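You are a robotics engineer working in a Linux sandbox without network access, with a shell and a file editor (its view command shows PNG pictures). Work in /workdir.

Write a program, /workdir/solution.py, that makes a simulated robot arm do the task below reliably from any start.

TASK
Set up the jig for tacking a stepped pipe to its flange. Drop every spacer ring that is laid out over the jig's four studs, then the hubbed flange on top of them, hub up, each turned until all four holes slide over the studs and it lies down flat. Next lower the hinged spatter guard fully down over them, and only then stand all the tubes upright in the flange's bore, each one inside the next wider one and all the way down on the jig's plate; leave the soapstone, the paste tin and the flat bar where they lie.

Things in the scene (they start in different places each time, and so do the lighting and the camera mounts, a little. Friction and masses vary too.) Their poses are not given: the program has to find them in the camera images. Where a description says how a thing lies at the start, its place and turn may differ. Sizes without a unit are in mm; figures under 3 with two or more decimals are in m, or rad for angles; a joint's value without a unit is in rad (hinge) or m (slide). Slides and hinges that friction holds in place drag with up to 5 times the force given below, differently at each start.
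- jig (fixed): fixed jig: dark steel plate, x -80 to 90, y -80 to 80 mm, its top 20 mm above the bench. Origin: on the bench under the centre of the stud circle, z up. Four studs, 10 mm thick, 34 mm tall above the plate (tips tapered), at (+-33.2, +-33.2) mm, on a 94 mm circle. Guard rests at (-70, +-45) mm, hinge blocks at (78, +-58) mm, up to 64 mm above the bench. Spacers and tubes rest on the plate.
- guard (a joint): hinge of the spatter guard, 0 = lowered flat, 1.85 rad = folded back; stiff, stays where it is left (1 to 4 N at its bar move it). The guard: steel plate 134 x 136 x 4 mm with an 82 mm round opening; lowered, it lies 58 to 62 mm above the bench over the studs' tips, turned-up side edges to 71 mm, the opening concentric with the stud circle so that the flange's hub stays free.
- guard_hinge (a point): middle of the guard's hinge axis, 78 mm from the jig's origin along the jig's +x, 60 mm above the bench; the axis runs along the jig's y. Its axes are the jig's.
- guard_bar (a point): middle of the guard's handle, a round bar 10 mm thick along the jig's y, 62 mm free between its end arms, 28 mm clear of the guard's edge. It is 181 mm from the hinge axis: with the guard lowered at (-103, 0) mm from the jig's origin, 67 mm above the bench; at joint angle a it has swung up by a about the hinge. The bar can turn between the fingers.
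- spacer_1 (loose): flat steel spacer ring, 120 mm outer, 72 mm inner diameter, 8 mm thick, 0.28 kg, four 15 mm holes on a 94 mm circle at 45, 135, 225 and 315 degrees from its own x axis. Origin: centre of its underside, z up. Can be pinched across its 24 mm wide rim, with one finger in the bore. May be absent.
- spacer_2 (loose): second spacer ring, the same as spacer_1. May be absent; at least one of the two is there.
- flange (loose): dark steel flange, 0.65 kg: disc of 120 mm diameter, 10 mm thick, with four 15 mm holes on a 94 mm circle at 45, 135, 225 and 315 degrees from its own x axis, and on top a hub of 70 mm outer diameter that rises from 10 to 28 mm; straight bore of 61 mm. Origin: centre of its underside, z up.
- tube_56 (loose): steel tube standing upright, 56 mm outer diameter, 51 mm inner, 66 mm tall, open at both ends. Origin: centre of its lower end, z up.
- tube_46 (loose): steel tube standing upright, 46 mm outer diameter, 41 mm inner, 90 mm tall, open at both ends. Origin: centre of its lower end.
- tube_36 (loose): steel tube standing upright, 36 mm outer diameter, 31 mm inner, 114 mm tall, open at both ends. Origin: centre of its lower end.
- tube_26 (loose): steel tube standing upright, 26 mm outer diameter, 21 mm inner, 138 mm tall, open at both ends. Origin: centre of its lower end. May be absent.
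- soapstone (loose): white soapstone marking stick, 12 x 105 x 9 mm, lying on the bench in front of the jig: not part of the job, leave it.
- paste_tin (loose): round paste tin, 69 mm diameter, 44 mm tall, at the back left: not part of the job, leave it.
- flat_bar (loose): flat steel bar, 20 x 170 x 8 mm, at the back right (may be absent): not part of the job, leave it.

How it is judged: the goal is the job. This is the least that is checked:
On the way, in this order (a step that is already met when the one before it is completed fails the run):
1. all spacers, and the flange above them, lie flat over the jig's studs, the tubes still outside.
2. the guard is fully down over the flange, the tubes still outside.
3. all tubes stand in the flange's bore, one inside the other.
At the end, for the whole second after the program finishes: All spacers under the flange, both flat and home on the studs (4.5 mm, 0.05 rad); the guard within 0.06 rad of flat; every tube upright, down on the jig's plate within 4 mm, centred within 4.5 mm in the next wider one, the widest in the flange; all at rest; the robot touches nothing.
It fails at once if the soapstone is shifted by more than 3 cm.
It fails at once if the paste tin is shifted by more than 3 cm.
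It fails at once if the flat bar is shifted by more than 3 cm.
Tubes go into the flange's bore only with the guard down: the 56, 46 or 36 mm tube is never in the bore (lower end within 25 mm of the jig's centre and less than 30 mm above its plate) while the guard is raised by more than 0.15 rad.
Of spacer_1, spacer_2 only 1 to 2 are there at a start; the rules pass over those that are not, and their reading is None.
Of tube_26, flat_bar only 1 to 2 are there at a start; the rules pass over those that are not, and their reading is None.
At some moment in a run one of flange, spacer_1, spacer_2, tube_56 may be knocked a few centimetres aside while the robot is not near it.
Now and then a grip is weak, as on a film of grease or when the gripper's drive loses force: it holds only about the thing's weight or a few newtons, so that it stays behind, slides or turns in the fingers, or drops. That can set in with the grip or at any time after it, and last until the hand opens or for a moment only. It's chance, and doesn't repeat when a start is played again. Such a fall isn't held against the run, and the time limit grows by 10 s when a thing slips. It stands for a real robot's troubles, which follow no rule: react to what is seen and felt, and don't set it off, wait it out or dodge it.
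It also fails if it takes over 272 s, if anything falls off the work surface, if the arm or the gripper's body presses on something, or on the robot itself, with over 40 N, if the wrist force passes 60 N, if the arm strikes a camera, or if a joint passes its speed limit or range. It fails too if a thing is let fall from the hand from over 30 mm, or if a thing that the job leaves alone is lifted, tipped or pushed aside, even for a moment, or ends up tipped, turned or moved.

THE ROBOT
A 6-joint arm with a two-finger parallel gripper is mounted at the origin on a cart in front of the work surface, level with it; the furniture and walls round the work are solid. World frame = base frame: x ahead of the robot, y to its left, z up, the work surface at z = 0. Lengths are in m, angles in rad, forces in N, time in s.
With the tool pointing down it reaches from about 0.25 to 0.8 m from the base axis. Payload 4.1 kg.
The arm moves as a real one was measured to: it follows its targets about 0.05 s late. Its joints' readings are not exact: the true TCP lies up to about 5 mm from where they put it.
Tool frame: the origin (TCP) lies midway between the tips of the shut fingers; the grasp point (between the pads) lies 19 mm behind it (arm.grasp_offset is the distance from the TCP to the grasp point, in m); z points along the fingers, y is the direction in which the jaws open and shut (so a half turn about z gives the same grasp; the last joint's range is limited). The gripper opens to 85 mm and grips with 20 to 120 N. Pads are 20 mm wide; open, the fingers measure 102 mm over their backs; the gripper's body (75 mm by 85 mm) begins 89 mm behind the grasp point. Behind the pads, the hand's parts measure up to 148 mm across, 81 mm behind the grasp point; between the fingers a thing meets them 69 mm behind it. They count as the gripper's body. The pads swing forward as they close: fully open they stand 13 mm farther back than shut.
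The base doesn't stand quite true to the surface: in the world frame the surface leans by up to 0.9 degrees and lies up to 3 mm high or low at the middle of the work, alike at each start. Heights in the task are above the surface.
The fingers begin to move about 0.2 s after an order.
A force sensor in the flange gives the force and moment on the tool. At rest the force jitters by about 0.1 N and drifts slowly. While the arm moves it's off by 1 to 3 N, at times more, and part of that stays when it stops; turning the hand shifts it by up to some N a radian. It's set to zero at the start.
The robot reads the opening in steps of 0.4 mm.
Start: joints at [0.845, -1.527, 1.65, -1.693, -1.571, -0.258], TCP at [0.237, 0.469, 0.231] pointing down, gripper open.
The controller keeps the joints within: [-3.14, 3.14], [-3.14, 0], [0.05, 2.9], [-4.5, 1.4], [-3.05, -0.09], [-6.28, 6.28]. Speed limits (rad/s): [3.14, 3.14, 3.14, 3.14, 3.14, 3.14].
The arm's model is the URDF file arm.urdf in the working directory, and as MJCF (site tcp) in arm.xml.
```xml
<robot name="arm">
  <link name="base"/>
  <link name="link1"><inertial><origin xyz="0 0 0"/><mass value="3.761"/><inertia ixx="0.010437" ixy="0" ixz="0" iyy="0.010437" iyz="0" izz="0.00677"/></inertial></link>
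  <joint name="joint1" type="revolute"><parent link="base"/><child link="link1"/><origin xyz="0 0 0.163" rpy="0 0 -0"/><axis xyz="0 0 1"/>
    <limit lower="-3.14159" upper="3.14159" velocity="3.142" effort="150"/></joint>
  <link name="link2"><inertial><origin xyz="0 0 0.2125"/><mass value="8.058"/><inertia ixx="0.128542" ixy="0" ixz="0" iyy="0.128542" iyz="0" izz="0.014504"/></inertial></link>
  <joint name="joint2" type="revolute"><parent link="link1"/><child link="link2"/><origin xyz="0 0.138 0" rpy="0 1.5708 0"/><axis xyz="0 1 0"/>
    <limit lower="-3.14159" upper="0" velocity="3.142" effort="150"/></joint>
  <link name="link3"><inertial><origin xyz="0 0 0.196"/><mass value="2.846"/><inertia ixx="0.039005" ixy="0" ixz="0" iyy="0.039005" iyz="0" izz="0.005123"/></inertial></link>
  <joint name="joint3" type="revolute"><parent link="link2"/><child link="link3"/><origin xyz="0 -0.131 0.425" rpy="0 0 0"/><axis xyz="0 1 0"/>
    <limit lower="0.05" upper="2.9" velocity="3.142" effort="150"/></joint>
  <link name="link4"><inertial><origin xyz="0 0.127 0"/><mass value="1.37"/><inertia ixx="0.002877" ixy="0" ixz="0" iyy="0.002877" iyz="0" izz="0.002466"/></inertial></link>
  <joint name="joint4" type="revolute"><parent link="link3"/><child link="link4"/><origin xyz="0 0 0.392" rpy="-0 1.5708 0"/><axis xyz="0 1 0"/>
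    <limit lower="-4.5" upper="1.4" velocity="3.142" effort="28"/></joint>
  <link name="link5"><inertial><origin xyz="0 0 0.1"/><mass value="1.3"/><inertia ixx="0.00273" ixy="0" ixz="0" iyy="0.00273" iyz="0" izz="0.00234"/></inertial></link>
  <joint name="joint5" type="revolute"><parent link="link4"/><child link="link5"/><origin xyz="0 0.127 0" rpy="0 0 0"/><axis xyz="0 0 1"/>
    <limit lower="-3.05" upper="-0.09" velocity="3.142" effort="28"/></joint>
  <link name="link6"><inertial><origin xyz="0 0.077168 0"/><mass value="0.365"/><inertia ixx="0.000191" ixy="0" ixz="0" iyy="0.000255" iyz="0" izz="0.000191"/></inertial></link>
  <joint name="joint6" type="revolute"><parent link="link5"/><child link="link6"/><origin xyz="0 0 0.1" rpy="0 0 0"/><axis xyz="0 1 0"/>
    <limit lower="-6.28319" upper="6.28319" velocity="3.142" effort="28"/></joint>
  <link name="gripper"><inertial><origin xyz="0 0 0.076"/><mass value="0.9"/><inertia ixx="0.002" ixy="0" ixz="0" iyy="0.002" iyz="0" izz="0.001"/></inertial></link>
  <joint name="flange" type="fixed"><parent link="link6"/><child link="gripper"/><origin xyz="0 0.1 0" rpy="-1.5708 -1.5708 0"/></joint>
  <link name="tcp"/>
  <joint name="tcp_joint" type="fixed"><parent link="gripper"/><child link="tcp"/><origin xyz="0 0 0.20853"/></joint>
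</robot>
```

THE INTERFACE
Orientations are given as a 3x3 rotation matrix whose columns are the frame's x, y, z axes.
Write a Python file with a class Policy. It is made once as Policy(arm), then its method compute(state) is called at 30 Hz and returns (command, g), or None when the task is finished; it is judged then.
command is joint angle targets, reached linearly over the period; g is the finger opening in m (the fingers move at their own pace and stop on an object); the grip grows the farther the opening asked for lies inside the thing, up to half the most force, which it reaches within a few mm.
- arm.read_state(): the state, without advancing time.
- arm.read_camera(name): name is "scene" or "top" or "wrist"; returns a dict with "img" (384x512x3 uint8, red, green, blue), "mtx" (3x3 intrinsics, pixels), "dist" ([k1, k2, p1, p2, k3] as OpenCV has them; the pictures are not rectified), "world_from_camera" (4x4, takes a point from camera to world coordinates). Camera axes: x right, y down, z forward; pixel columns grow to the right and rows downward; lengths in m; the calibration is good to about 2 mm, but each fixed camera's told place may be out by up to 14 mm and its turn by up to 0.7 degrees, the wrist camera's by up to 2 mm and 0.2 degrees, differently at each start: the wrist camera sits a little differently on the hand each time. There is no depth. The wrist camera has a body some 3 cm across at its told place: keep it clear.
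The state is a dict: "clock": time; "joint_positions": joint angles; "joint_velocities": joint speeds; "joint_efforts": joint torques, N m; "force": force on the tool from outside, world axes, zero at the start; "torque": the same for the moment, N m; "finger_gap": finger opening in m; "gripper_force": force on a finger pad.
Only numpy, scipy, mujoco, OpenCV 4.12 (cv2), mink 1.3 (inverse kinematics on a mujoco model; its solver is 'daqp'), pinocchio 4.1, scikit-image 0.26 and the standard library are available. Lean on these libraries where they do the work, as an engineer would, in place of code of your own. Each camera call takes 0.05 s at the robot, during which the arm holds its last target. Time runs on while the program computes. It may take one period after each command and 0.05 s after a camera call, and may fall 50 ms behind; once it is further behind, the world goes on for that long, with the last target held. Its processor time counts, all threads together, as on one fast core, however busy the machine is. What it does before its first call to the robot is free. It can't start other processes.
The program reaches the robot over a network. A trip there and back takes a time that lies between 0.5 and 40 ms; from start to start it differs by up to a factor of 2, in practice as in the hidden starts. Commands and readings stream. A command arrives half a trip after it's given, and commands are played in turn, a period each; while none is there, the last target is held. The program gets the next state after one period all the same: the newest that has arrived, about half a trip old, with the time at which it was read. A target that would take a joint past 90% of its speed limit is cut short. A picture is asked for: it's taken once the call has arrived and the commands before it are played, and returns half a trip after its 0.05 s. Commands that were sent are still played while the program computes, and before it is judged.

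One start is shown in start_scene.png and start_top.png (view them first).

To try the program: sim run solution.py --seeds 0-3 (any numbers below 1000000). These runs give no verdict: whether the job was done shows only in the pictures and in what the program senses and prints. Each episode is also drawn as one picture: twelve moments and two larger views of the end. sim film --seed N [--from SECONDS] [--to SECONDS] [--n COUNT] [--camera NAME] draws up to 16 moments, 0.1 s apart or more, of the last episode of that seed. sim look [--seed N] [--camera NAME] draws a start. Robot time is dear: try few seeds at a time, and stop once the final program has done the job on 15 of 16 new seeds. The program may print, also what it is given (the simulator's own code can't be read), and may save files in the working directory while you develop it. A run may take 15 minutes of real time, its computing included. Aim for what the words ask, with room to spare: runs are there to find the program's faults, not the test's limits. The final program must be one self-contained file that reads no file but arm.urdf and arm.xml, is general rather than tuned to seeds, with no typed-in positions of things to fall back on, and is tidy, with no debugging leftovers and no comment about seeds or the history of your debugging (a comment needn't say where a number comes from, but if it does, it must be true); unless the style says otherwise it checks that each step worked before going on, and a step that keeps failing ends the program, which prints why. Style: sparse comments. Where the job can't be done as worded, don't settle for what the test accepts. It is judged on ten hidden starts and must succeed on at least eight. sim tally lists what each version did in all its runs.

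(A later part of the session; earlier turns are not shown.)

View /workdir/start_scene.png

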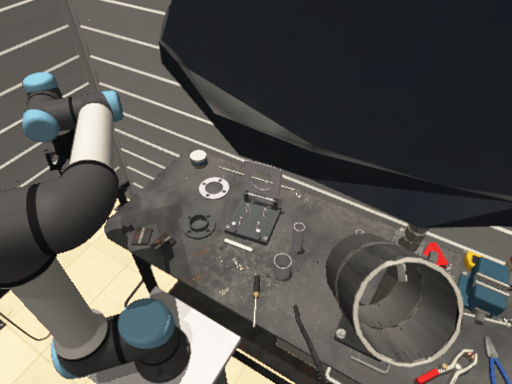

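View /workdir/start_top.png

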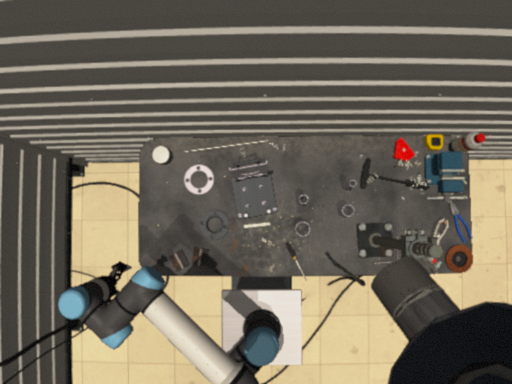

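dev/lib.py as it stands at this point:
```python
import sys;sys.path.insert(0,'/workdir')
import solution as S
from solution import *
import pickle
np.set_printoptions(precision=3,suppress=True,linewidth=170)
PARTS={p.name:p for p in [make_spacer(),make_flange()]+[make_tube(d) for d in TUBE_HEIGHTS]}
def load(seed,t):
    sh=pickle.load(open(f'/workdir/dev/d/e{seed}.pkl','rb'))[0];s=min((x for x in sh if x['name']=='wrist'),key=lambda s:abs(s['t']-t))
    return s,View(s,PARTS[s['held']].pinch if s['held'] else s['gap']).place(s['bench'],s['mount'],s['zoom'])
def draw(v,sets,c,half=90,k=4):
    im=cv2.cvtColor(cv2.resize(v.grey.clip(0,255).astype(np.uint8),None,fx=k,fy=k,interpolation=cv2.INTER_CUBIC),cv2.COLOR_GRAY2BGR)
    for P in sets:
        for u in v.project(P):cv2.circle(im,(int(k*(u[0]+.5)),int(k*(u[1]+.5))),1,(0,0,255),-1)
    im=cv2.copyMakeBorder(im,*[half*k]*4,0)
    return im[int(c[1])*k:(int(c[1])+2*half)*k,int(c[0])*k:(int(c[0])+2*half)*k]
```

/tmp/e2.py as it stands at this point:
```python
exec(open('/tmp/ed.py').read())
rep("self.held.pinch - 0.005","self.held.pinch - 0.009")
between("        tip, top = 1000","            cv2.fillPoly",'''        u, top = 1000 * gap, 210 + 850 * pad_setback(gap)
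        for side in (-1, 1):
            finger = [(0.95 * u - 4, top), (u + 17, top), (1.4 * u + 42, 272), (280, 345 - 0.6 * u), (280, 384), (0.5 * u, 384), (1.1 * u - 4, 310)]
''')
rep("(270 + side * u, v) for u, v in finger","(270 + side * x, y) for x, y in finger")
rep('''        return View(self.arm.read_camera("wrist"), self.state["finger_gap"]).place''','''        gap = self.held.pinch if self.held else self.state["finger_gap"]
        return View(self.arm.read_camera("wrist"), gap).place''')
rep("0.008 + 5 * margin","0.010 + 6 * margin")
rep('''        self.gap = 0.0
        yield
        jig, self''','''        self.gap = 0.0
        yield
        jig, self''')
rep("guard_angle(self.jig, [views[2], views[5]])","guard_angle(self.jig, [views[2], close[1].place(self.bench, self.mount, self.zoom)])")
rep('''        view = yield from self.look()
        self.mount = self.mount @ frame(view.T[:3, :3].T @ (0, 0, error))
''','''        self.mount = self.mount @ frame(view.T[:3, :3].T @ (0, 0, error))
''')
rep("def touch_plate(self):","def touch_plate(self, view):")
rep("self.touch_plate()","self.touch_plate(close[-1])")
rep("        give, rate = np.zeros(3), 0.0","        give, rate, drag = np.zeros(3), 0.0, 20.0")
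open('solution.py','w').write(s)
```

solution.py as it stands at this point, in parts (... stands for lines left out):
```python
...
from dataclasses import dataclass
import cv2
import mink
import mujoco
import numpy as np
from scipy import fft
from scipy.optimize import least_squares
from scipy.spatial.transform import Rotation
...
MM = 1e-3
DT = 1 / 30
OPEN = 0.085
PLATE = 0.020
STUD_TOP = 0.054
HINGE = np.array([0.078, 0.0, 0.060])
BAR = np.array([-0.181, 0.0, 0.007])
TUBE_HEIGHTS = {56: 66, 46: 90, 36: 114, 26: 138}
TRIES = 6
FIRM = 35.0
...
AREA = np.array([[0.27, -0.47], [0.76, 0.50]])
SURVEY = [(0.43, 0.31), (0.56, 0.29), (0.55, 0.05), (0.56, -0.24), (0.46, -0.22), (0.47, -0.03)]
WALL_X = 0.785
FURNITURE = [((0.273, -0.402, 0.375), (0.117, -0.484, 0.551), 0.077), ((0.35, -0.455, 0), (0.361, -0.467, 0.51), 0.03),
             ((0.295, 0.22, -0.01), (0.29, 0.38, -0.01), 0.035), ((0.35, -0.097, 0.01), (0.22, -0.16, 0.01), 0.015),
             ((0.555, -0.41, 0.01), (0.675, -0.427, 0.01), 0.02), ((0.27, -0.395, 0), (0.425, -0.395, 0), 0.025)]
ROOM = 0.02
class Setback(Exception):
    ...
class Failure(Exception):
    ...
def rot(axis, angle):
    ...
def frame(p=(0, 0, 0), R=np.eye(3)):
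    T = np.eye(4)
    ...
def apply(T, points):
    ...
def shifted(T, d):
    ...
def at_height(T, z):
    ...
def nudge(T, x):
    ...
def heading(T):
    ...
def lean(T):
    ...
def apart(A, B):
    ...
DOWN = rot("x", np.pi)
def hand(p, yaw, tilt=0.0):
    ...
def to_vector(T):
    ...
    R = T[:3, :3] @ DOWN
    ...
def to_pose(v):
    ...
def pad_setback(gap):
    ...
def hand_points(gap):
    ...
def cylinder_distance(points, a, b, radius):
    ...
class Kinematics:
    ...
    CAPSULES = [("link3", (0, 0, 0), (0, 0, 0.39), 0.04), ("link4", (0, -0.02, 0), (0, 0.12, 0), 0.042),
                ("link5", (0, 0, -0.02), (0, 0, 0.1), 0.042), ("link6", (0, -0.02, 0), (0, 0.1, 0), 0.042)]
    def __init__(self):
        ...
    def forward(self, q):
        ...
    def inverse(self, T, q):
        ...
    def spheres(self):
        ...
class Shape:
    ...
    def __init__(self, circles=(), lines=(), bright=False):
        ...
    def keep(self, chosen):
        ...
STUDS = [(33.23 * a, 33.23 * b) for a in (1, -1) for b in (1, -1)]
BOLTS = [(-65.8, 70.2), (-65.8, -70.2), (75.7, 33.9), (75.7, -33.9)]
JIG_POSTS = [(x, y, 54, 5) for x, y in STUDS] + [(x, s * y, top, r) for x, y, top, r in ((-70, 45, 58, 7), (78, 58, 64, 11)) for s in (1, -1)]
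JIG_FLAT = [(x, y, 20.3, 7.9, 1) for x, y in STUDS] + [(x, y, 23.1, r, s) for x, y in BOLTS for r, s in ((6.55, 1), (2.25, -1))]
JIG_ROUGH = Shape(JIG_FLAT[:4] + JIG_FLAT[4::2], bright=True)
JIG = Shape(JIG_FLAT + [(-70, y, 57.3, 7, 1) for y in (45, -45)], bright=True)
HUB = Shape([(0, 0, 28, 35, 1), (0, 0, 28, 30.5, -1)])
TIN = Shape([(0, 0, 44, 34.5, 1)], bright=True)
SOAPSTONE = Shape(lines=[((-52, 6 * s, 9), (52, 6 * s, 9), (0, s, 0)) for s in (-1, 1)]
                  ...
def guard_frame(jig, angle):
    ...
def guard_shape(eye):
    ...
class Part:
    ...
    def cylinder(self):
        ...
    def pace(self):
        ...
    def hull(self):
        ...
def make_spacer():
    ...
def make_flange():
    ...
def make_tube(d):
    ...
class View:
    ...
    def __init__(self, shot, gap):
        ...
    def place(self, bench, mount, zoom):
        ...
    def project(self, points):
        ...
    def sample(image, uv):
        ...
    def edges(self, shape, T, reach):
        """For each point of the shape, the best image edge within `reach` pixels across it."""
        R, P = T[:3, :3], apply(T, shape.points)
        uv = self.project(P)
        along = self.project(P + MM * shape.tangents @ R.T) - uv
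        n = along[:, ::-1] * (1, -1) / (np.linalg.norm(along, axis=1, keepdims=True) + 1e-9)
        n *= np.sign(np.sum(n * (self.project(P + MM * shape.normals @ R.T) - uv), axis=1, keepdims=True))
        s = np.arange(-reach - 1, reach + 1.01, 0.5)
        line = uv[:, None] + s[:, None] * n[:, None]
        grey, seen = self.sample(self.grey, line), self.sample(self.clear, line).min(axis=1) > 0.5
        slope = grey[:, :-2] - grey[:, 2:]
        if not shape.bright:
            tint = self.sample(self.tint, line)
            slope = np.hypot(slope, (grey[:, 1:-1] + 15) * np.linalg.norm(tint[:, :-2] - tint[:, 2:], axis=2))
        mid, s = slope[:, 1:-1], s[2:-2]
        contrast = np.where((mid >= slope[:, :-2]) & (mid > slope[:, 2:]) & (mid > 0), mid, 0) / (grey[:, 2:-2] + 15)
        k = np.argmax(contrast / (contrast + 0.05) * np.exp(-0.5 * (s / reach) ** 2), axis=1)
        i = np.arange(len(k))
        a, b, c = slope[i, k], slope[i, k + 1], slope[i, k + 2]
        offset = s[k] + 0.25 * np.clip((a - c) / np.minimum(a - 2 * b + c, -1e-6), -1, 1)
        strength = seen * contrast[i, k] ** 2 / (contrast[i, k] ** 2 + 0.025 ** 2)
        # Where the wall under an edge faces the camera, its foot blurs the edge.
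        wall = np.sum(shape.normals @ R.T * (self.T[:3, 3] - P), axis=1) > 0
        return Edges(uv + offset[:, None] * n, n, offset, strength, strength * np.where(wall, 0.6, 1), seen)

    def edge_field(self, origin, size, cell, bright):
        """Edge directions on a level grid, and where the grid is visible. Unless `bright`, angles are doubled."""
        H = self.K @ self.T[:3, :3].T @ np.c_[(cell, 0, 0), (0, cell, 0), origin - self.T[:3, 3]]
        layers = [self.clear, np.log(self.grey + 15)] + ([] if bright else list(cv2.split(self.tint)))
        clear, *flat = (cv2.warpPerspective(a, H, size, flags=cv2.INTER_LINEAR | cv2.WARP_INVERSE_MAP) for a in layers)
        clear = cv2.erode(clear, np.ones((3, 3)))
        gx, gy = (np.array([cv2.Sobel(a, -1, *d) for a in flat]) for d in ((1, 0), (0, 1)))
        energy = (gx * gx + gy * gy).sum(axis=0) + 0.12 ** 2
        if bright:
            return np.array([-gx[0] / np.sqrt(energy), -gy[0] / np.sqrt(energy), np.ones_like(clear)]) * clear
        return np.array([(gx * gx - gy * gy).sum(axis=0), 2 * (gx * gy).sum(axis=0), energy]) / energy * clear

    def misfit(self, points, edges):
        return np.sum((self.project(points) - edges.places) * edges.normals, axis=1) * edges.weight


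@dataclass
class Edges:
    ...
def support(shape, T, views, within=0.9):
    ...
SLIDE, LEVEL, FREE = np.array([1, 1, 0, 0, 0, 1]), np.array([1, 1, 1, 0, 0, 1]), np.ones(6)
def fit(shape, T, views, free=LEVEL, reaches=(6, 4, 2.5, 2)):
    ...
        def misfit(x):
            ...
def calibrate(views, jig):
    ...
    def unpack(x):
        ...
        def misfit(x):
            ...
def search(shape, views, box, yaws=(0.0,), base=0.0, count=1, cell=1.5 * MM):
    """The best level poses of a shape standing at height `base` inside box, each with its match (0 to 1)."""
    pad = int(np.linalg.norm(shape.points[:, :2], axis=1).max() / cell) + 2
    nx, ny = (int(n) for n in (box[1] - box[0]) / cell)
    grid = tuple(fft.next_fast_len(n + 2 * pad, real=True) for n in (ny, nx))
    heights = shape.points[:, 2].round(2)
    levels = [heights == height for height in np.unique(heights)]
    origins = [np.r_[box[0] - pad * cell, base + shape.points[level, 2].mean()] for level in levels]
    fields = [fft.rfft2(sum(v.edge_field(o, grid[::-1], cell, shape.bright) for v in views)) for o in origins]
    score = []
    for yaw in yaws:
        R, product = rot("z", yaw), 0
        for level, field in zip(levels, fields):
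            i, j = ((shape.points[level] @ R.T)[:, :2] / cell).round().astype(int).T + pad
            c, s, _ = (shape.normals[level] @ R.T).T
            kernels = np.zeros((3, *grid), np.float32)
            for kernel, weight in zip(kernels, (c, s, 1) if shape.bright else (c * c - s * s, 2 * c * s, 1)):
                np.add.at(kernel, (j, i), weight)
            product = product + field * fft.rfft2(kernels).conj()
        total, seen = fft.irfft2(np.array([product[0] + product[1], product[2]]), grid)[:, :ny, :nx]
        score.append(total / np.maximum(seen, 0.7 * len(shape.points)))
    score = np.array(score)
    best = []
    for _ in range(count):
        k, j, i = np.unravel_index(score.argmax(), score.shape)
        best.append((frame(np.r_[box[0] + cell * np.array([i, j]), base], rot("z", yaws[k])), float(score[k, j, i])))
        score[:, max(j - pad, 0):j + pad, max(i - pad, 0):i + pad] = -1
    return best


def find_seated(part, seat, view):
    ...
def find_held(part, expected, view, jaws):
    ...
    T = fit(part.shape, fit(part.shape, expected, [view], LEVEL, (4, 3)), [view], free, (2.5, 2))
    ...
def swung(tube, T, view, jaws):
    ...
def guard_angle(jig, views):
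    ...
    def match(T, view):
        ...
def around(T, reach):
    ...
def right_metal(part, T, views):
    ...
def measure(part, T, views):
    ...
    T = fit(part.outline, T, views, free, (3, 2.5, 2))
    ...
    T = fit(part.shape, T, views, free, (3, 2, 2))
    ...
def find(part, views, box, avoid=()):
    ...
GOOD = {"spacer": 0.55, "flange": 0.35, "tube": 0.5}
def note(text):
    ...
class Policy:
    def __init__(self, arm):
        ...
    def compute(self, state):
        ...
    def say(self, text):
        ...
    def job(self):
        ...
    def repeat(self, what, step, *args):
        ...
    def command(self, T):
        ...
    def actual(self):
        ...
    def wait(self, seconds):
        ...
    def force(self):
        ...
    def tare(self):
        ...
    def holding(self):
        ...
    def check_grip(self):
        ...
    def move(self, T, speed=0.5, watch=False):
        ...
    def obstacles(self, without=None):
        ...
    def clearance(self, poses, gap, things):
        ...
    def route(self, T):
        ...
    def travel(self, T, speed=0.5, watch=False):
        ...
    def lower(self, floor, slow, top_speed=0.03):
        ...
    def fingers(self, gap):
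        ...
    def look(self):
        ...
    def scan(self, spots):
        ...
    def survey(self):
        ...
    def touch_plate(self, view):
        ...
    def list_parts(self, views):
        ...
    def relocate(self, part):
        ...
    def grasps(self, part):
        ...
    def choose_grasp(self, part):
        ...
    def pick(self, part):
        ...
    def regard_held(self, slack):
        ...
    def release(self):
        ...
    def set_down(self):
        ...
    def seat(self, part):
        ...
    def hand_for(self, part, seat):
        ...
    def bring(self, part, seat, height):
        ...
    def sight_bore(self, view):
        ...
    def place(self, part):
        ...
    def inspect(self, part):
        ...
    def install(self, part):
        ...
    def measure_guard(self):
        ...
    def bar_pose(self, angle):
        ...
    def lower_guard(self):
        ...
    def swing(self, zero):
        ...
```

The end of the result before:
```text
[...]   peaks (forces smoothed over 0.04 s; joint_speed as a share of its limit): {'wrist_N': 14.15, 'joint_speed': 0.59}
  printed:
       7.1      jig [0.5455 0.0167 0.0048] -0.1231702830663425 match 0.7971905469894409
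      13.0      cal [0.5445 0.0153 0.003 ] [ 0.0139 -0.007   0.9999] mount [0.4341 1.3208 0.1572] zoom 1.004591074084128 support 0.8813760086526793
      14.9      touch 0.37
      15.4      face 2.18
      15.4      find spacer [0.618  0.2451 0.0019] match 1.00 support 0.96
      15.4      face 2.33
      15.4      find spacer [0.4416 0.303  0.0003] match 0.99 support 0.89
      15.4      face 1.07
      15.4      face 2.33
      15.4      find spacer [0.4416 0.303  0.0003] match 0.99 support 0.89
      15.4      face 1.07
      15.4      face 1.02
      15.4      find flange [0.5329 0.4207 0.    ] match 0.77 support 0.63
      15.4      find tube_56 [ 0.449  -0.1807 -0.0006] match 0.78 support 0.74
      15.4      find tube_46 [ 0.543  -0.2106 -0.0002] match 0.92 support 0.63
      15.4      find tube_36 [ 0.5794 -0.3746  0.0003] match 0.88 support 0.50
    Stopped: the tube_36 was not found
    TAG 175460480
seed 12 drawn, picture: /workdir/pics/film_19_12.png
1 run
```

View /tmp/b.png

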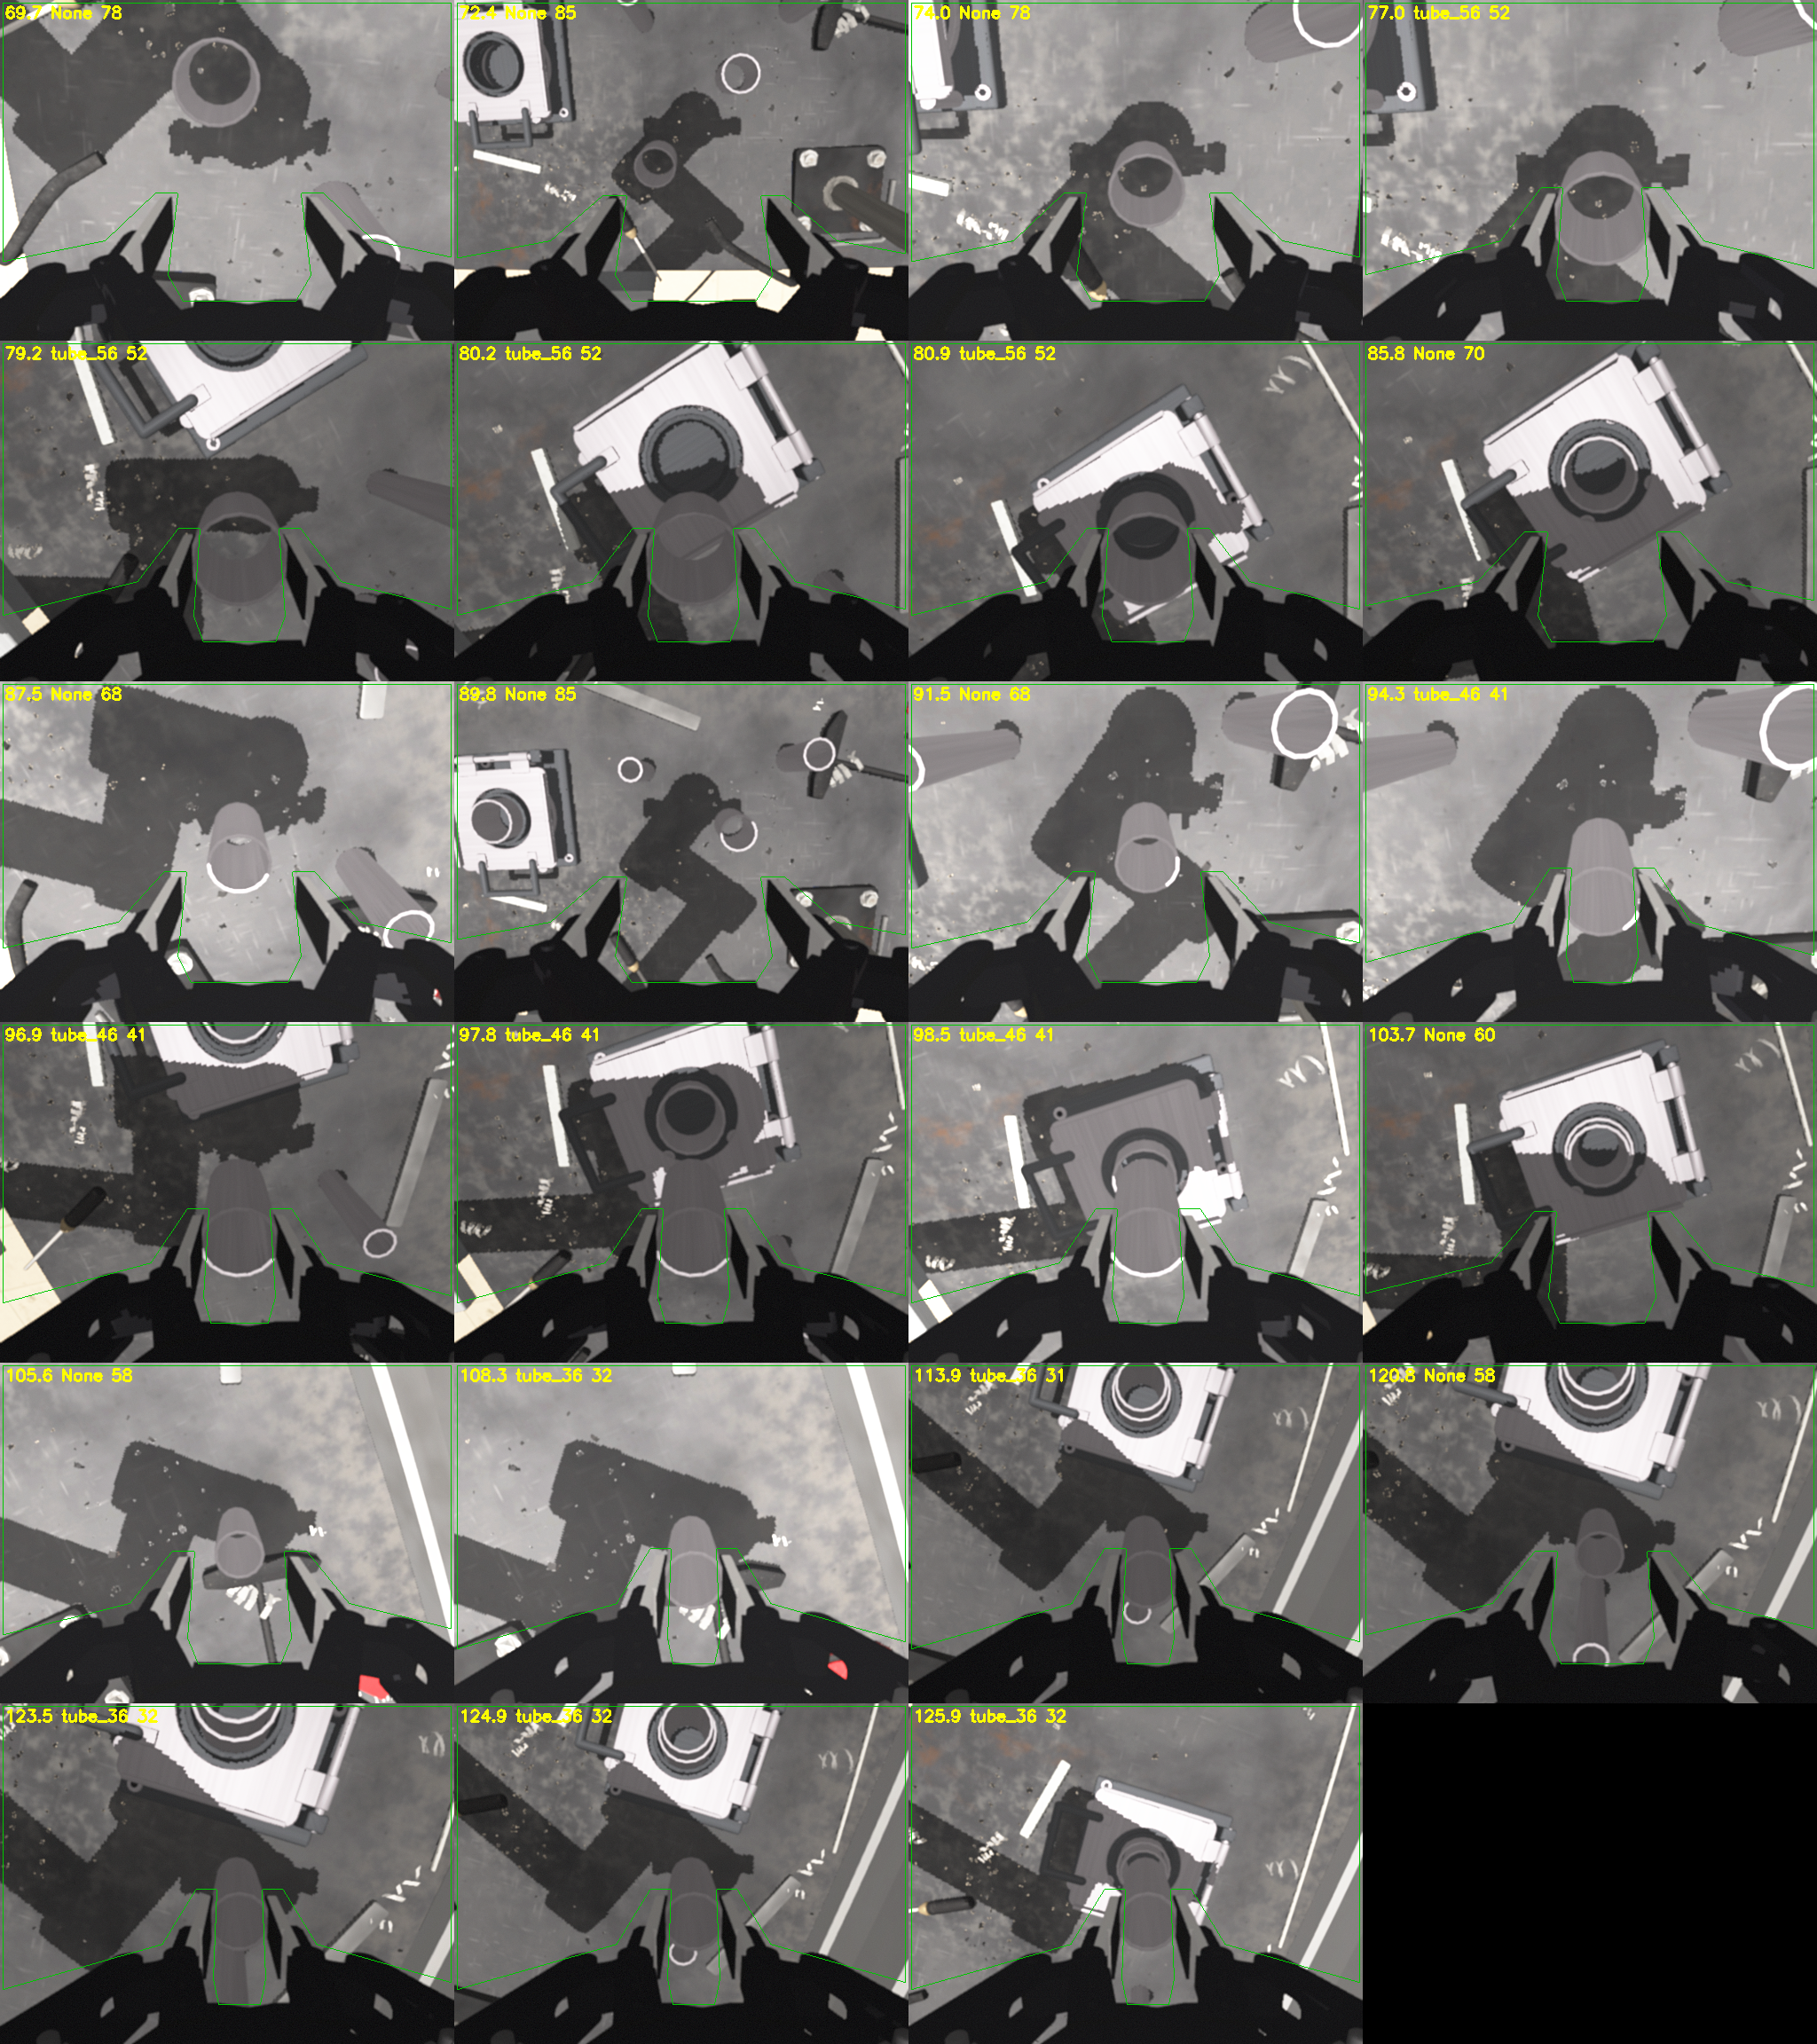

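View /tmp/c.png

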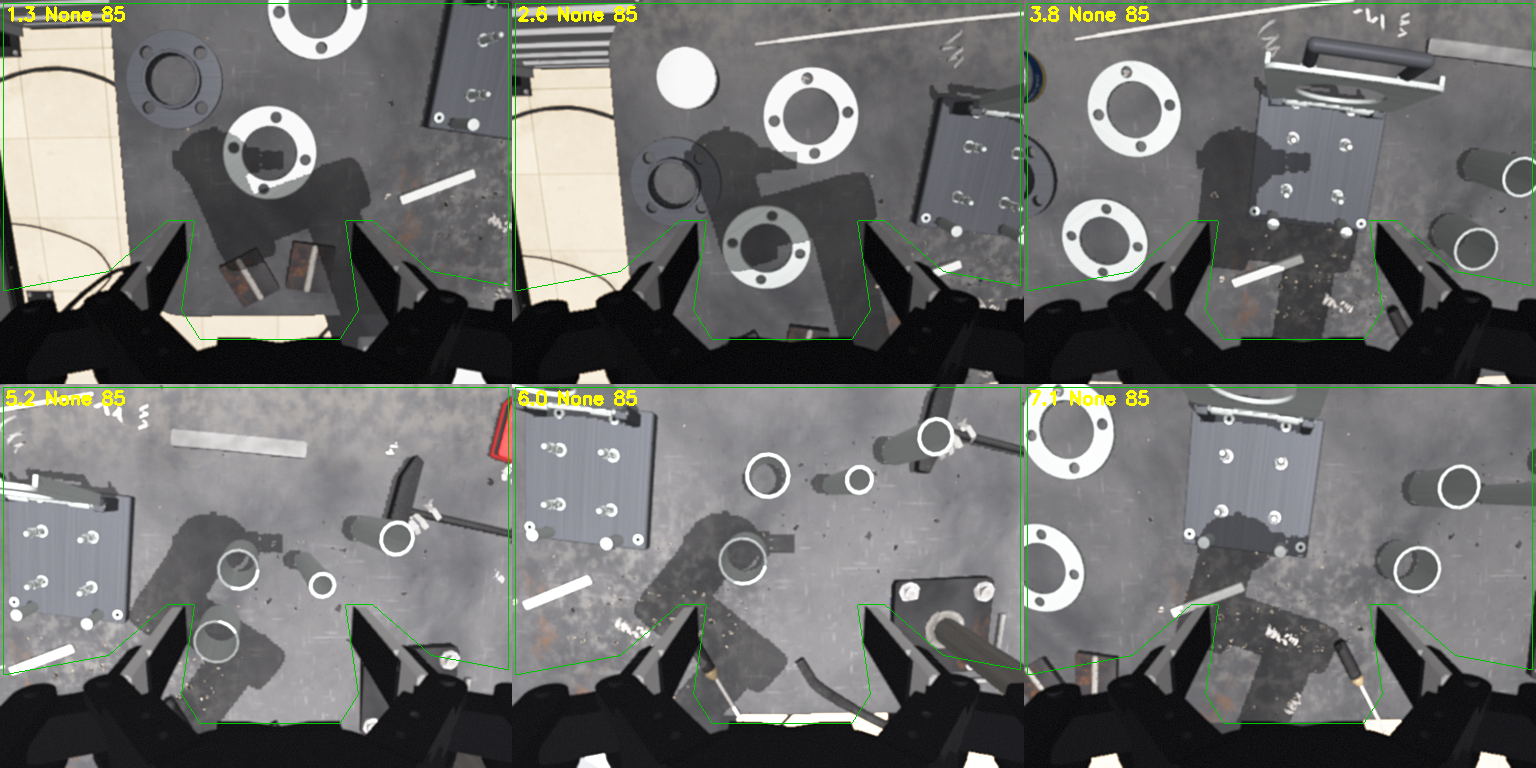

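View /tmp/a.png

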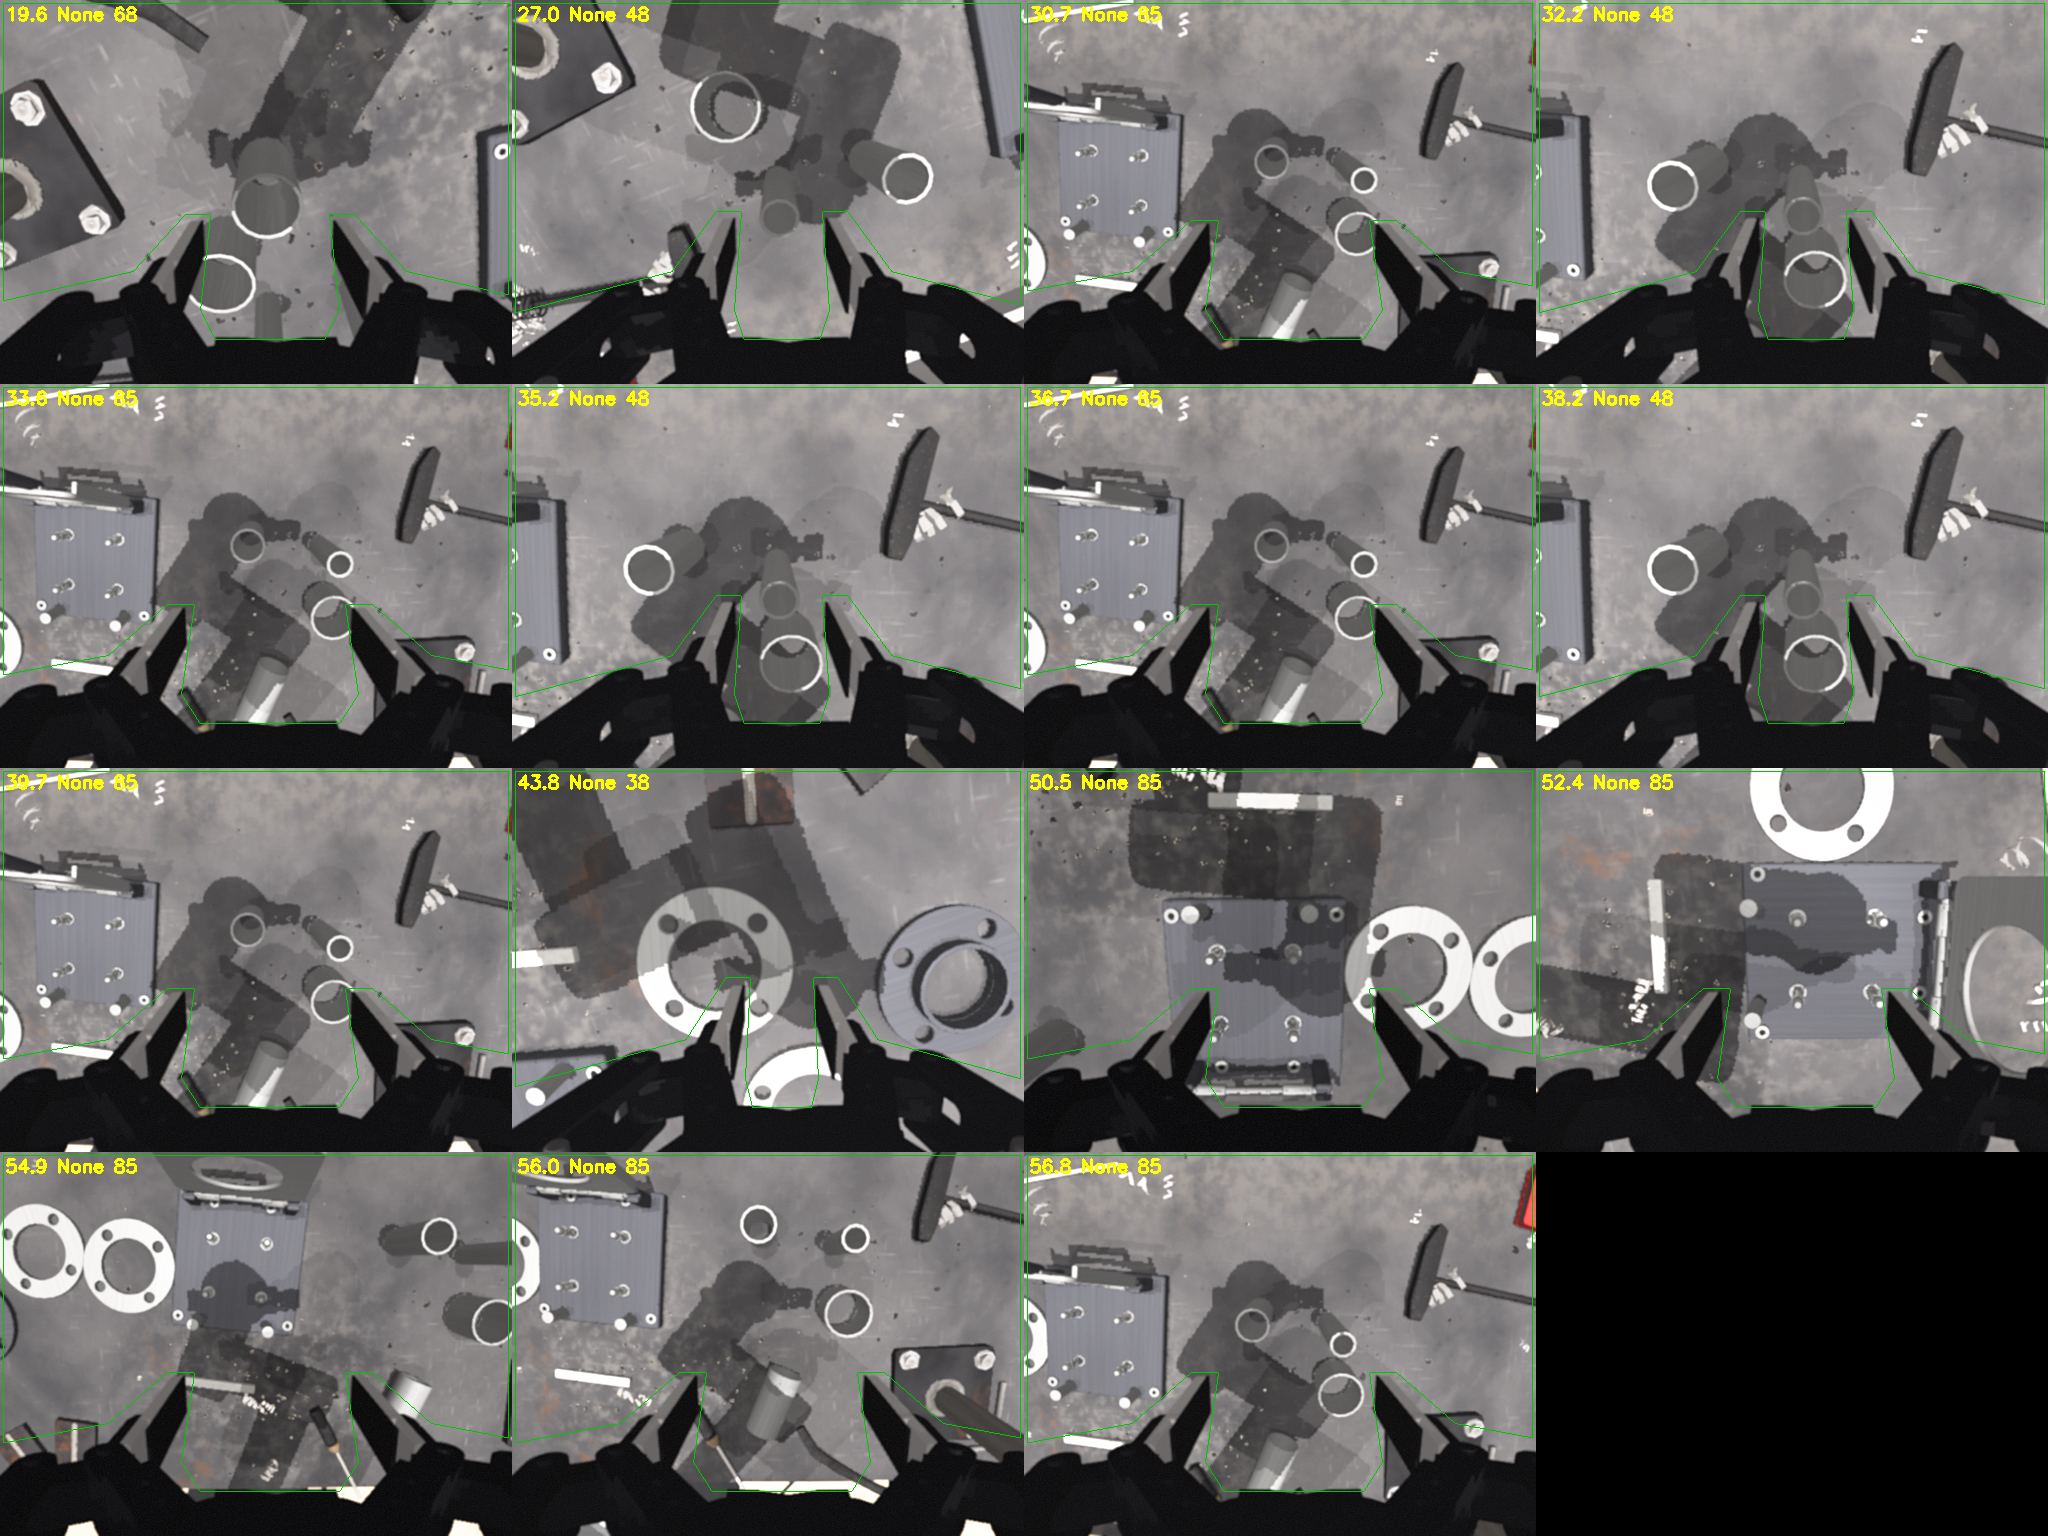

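```bash
cd /workdir; cp solution.py dev/v2.py; cat > /tmp/e6.py <<'E'
exec(open('/tmp/ed.py').read())
between("        grey, seen = self.sample(self.grey, line)","    def edge_field",'''        strip = [line + k * n[:, None, ::-1] * (1, -1) for k in (-1.2, 0, 1.2)]
        grey, seen = sum(self.sample(self.grey, a) for a in strip) / 3, self.sample(self.clear, line).min(axis=1) > 0.5
        fall = grey[:, :-2] - grey[:, 2:]
        slope, trust = np.abs(fall), np.ones_like(fall)
        wall = np.sum(shape.normals @ R.T * (self.T[:3, 3] - P), axis=1) > 0
        if shape.bright:
            # A bright face outshines its own wall, but in shadow it can be darker than what lies behind it.
            trust = np.where(fall > 0, 1, 0.5 * ~wall[:, None])
        else:
            tint = sum(self.sample(self.tint, a) for a in strip) / 3
            slope = np.hypot(slope, (grey[:, 1:-1] + 15) * np.linalg.norm(tint[:, :-2] - tint[:, 2:], axis=2))
        mid, s, trust = slope[:, 1:-1], s[2:-2], trust[:, 1:-1]
        contrast = np.where((mid >= slope[:, :-2]) & (mid > slope[:, 2:]), mid, 0) / (grey[:, 2:-2] + 15)
        k = np.argmax(trust * contrast / (contrast + 0.04) * np.exp(-0.5 * (s / reach) ** 2), axis=1)
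        i = np.arange(len(k))
        a, b, c = slope[i, k], slope[i, k + 1], slope[i, k + 2]
        offset = s[k] + 0.25 * np.clip((a - c) / np.minimum(a - 2 * b + c, -1e-6), -1, 1)
        faint = 0.014 if shape.bright else 0.02
        strength = seen * np.sqrt(trust[i, k]) * contrast[i, k] ** 2 / (contrast[i, k] ** 2 + faint ** 2)
        # Where the wall under an edge faces the camera, its foot blurs the edge.
        return Edges(uv + offset[:, None] * n, n, offset, strength, strength * np.where(wall, 0.6, 1), seen)

''')
between('''        energy = (gx''','''    def misfit(self, points''','''        energy = (gx * gx + gy * gy).sum(axis=0) + (65 * cell) ** 2
        doubled = [(gx * gx - gy * gy).sum(axis=0), 2 * (gx * gy).sum(axis=0)]
        signed = [-gx[0] * np.sqrt(energy), -gy[0] * np.sqrt(energy)]
        return np.array([energy] + doubled + (signed if bright else [])) / energy * clear

''')
rep('''and where the grid is visible. Unless `bright`, angles are doubled."""''','''as: visible, doubled angle (two layers) and, if `bright`, plain angle."""''')
between('''            kernels = np.zeros((3''','''        score.append''','''            weights = [1, c * c - s * s, 2 * c * s] + ([c, s] if shape.bright else [])
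            kernels = np.zeros((len(weights), *grid), np.float32)
            for kernel, weight in zip(kernels, weights):
                np.add.at(kernel, (j, i), weight)
            product = product + field * fft.rfft2(kernels).conj()
        seen, total = fft.irfft2(np.array([product[0], 2 * product[1:].mean(axis=0)]), grid)[:, :ny, :nx]
''')
open('solution.py','w').write(s)
E
python /tmp/e6.py
cat > dev/b1.py <<'E'
from lib import *
import glob,re
from multiprocessing import Pool
def run(sd):
    out=[]
    sh=pickle.load(open(f'dev/d/e{sd}.pkl','rb'))[0];L=sh[-1]
    if L['jig'] is None: return sd,out
    if len(sh)<=11:
        pass
    V=[View(s,s['gap']).place(L['bench'],L['mount'],L['zoom']) for s in sh[:6]]
    truth={}
    for n,P in PARTS.items():
        r=search(P.outline,V,AREA,count=4);r=[(T,m) for T,m in r if right_metal(P,T,V)]
        q=[measure(P,T,V) for T,m in r[:3]]
        out.append(f'survey {n} '+' | '.join(f'{m:.2f} {s:.2f} z{U[2,3]*1e3:.0f}' for (T,m),(U,s) in zip(r,q)));truth[n]=q[0][0]
    for s in sh[10:]:
        v=View(s,PARTS[s['held']].pinch if s['held'] else s['gap']).place(s['bench'],s['mount'],s['zoom'])
        if s['held']:
            P=PARTS[s['held']];E=s['goal']@s['grip'];T,q=find_held(P,E,v,s['goal'][:3,1])
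            bad=max(support(P.shape,fit(P.shape,shifted(E,d),[v],LEVEL,(2,2)),[v]) for d in [(.008,0,0),(0,.008,0),(-.008,0,0),(0,-.008,0)])
            out.append(f"held {s['t']:.0f} {P.name} {q:.2f} bad {bad:.2f} {((np.linalg.inv(E)@T)[:3,3]*1e3).round(1)}")
        elif s['goal'][2,3]<.2:
            for n,T in truth.items():
                if n[0]=='t' and apart(T,s['goal'])<.02 and s['t']>15:
                    P=PARTS[n];r=search(P.outline,[v],around(T,.06),count=2,cell=.0008);q=[measure(P,U,[v]) for U,m in r]
                    out.append(f"pick {s['t']:.0f} {n} "+' | '.join(f'{m:.2f} {s_:.2f} {((U-T)[:3,3]*1e3).round(1)}' for (_,m),(U,s_) in zip(r,q)))
    return sd,out
with Pool(4) as p:
    for sd,o in p.map(run,sys.argv[1:]):print('==',sd);print('\n'.join(o))
E
OMP_NUM_THREADS=1 python dev/b1.py 3 x1 x2 6 8 11 23 > /tmp/o.txt; grep "==\|survey\|pick" /tmp/o.txt; grep "==\|held" /tmp/o.txt | awk '$1=="==" || $4<0.75 || $6>0.5'
```

```text
== 3
survey spacer 0.99 0.96 z-2 | 0.99 0.83 z0
survey flange 0.67 0.61 z0 | 0.44 0.27 z0
survey tube_56 0.76 0.63 z-1 | 0.31 0.24 z-3 | 0.30 0.22 z1
survey tube_46 0.92 0.59 z-1 | 0.42 0.39 z10 | 0.30 0.29 z-5
survey tube_36 0.94 0.71 z-0 | 0.38 0.32 z8 | 0.35 0.29 z2
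survey tube_26 0.85 0.67 z1 | 0.43 0.56 z-70 | 0.41 0.50 z-79
pick 70 tube_56 0.24 0.22 [-21.3 -61.7  -7.7] | 0.19 0.15 [-51.2  17.7  -6. ]
pick 88 tube_46 0.75 0.61 [1.4 0.6 2.5] | 0.22 0.18 [-40.8   5.4  -0.4]
pick 92 tube_46 0.93 0.89 [1.6 0.1 1. ] | 0.23 0.22 [-31.9  38.4  -0.4]
pick 106 tube_36 0.88 0.88 [1.5 0.7 1.9] | 0.25 0.23 [-30.2  16.1   5. ]
== x1
survey spacer 0.99 0.97 z1 | 0.98 0.93 z1
survey flange 0.77 0.72 z0 | 0.42 0.30 z0
survey tube_56 0.94 0.77 z-1 | 0.28 0.33 z-15 | 0.28 0.24 z-3
survey tube_46 0.88 0.83 z-0 | 0.42 0.36 z8 | 0.34 0.33 z0
survey tube_36 0.93 0.82 z-0 | 0.38 0.33 z8 | 0.31 0.22 z7
survey tube_26 0.86 0.98 z-1 | 0.46 0.56 z-74 | 0.43 0.54 z-93
pick 20 tube_46 0.76 0.87 [ 0.6 -0.1 -0.9] | 0.71 1.00 [ 32.8 -44.3  17.6]
pick 27 tube_26 0.66 0.75 [0.1 0.3 2.4] | 0.35 0.29 [-45.    4.3   7. ]
pick 32 tube_26 0.74 0.84 [1.2 0.3 1.4] | 0.40 0.35 [-46.3 -12.5   7. ]
pick 35 tube_26 0.73 0.83 [1.2 0.3 1.6] | 0.39 0.36 [-44.8 -12.    9.7]
pick 38 tube_26 0.74 0.83 [1.2 0.2 1.4] | 0.38 0.33 [-44.  -11.7  11.5]
== x2
== 6
survey spacer 0.99 0.91 z-1 | 0.99 0.91 z-0
survey flange 0.82 0.73 z0 | 0.38 0.25 z0
survey tube_56 0.88 0.75 z-1 | 0.32 0.27 z10 | 0.29 0.27 z-3
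survey tube_46 0.94 0.87 z-1 | 0.39 0.30 z21 | 0.35 0.31 z-4
survey tube_36 0.94 0.91 z-1 | 0.37 0.33 z23 | 0.31 0.23 z7
survey tube_26 0.43 0.56 z-75 | 0.42 0.56 z-97 | 0.35 0.34 z3
pick 71 tube_56 0.98 0.99 [ 0.9 -0.4 -0.1] | 0.22 0.24 [-56.2  21.4   1.5]
pick 84 tube_46 0.98 0.99 [-0.1 -0.7 -2.3] | 0.20 0.19 [-40.1   9.9  10.6]
pick 97 tube_36 0.98 1.00 [ 0.7 -0.1 -0.3] | 0.26 0.32 [-18.8  26.3  -4.6]
== 8
survey spacer 0.99 0.77 z1 | 0.99 0.87 z-1
survey flange 0.76 0.68 z-0 | 0.46 0.31 z0
survey tube_56 0.88 0.70 z-0 | 0.34 0.26 z-3 | 0.30 0.24 z-4
survey tube_46 0.96 0.55 z2 | 0.37 0.29 z-8 | 0.36 0.32 z15
survey tube_36 0.89 0.79 z-3 | 0.43 0.30 z5 | 0.34 0.30 z15
survey tube_26 0.83 0.69 z0 | 0.42 0.57 z-91 | 0.41 0.57 z-71
pick 65 tube_56 0.20 0.17 [ 7.4 55.9 -2.8] | 0.19 0.30 [-38.3 -50.   -1.9]
pick 82 tube_46 0.99 0.99 [ 1.2 -0.6 -1.4] | 0.25 0.22 [-2.8 41.1 -1.7]
pick 94 tube_36 0.97 0.96 [1.7 0.3 1.7] | 0.43 0.35 [-55.4 -43.2  18.9]
pick 99 tube_36 0.97 0.86 [ 1.5 -0.9  2.4] | 0.41 0.34 [-55.  -45.1  17. ]
pick 114 tube_26 0.98 0.99 [-0.2 -0.3 -2.2] | 0.30 0.26 [-47.5  39.2   6.1]
pick 118 tube_26 0.98 0.99 [-1.2 -0.2 -2.3] | 0.29 0.27 [-46.4  39.8  10.2]
== 11
survey spacer 1.00 0.81 z0
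survey flange 0.81 0.82 z0 | 0.43 0.28 z0 | 0.30 0.29 z0
survey tube_56 0.87 0.72 z1 | 0.32 0.30 z8 | 0.29 0.33 z-34
survey tube_46 0.90 0.67 z1 | 0.39 0.31 z44 | 0.37 0.33 z4
survey tube_36 0.95 0.71 z0 | 0.35 0.33 z29 | 0.33 0.35 z5
survey tube_26 0.91 0.76 z1 | 0.45 0.56 z-70 | 0.43 0.36 z2
pick 53 tube_56 0.98 0.83 [51.2 12.5 -0.9] | 0.19 0.24 [11.2  2.4 -3.9]
pick 66 tube_46 0.99 0.62 [ 1.1 -0.6  2.2] | 0.24 0.25 [ 31.8 -31.7  -5.8]
pick 78 tube_36 0.99 0.69 [ 0.4 -0.5  2.8] | 0.28 0.22 [ -1.9 -41.   -1.7]
pick 89 tube_26 0.99 0.80 [ 0.3 -0.3  1.5] | 0.27 0.26 [28.4 45.5  0.2]
== 23
survey spacer 1.00 0.97 z-0 | 0.99 0.79 z-0
survey flange 0.83 0.80 z0 | 0.47 0.33 z0
survey tube_56 0.87 0.72 z1 | 0.28 0.36 z-16 | 0.28 0.29 z-4
survey tube_46 0.92 0.65 z-0 | 0.39 0.27 z-25 | 0.34 0.33 z-5
survey tube_36 0.90 0.72 z1 | 0.37 0.37 z36 | 0.32 0.25 z5
survey tube_26 0.83 0.58 z1 | 0.47 0.55 z-62 | 0.44 0.49 z-79
pick 66 tube_56 0.80 0.91 [-37.1 -55.8  -0. ] | 0.20 0.20 [ 15.1 -48.2   0.5]
pick 78 tube_46 0.98 0.95 [ 0.7 -0.  -1. ] | 0.21 0.19 [-39.9  -2.7   8.5]
pick 89 tube_36 0.96 0.90 [ 0.9 -0.3  0.8] | 0.23 0.18 [-57.4 -41.2   8.8]
pick 102 tube_26 0.94 0.77 [ 1.2 -0.1  2.3] | 0.31 0.38 [-29.2 -36.7   1. ]
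== 3
held 49 flange 0.53 bad 0.18 [ 0.8 -0.3 -2.8]
held 52 flange 0.55 bad 0.22 [-0.3 -0.   0.2]
held 80 tube_56 0.68 bad 0.15 [-0.  -0.  -0.5]
held 108 tube_36 0.73 bad 0.16 [-0.1  0.3 -1. ]
held 114 tube_36 0.72 bad 0.18 [ 0.  -0.1 -1.7]
held 124 tube_36 0.66 bad 0.15 [-0.3 -0.3 -0.6]
held 126 tube_36 0.73 bad 0.13 [0.  0.1 0.2]
held 137 tube_36 0.68 bad 0.14 [-0.3 -0.2 -0.3]
held 139 tube_36 0.74 bad 0.19 [-0.  -0.1 -0.3]
held 140 tube_36 0.71 bad 0.14 [0.  0.3 0.4]
held 151 tube_36 0.72 bad 0.16 [-0.3 -0.3 -0.6]
held 153 tube_36 0.74 bad 0.13 [0.  0.1 0.1]
held 164 tube_36 0.68 bad 0.14 [-0.3 -0.3 -0.6]
held 166 tube_36 0.69 bad 0.17 [0.1 0.1 0.2]
held 167 tube_36 0.73 bad 0.12 [-0.1 -0.  -0.3]
held 178 tube_36 0.72 bad 0.16 [-0.2 -0.1 -0.3]
held 179 tube_36 0.74 bad 0.17 [-0.1 -0.3 -0.7]
held 180 tube_36 0.71 bad 0.14 [0.1 0.1 0. ]
== x1
== x2
== 6
== 8
held 45 flange 0.70 bad 0.22 [ 1.2 -0.5 -3.6]
held 47 flange 0.72 bad 0.27 [-0.5  0.3  0.9]
held 97 tube_36 0.72 bad 0.25 [  0.3  -1.3 -10.7]
held 101 tube_36 0.74 bad 0.24 [-0.1 -0.7 -1. ]
== 11
held 68 tube_46 0.67 bad 0.14 [ 0.3  0.6 -2.7]
held 80 tube_36 0.74 bad 0.18 [ 0.   0.2 -2.4]
== 23
held 46 flange 0.72 bad 0.27 [ 0.   0.1 -2.8]
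held 48 flange 0.72 bad 0.24 [ 0.2  0.1 -0.1]
held 104 tube_26 0.69 bad 0.18 [-0.4  0.  -3.6]
```

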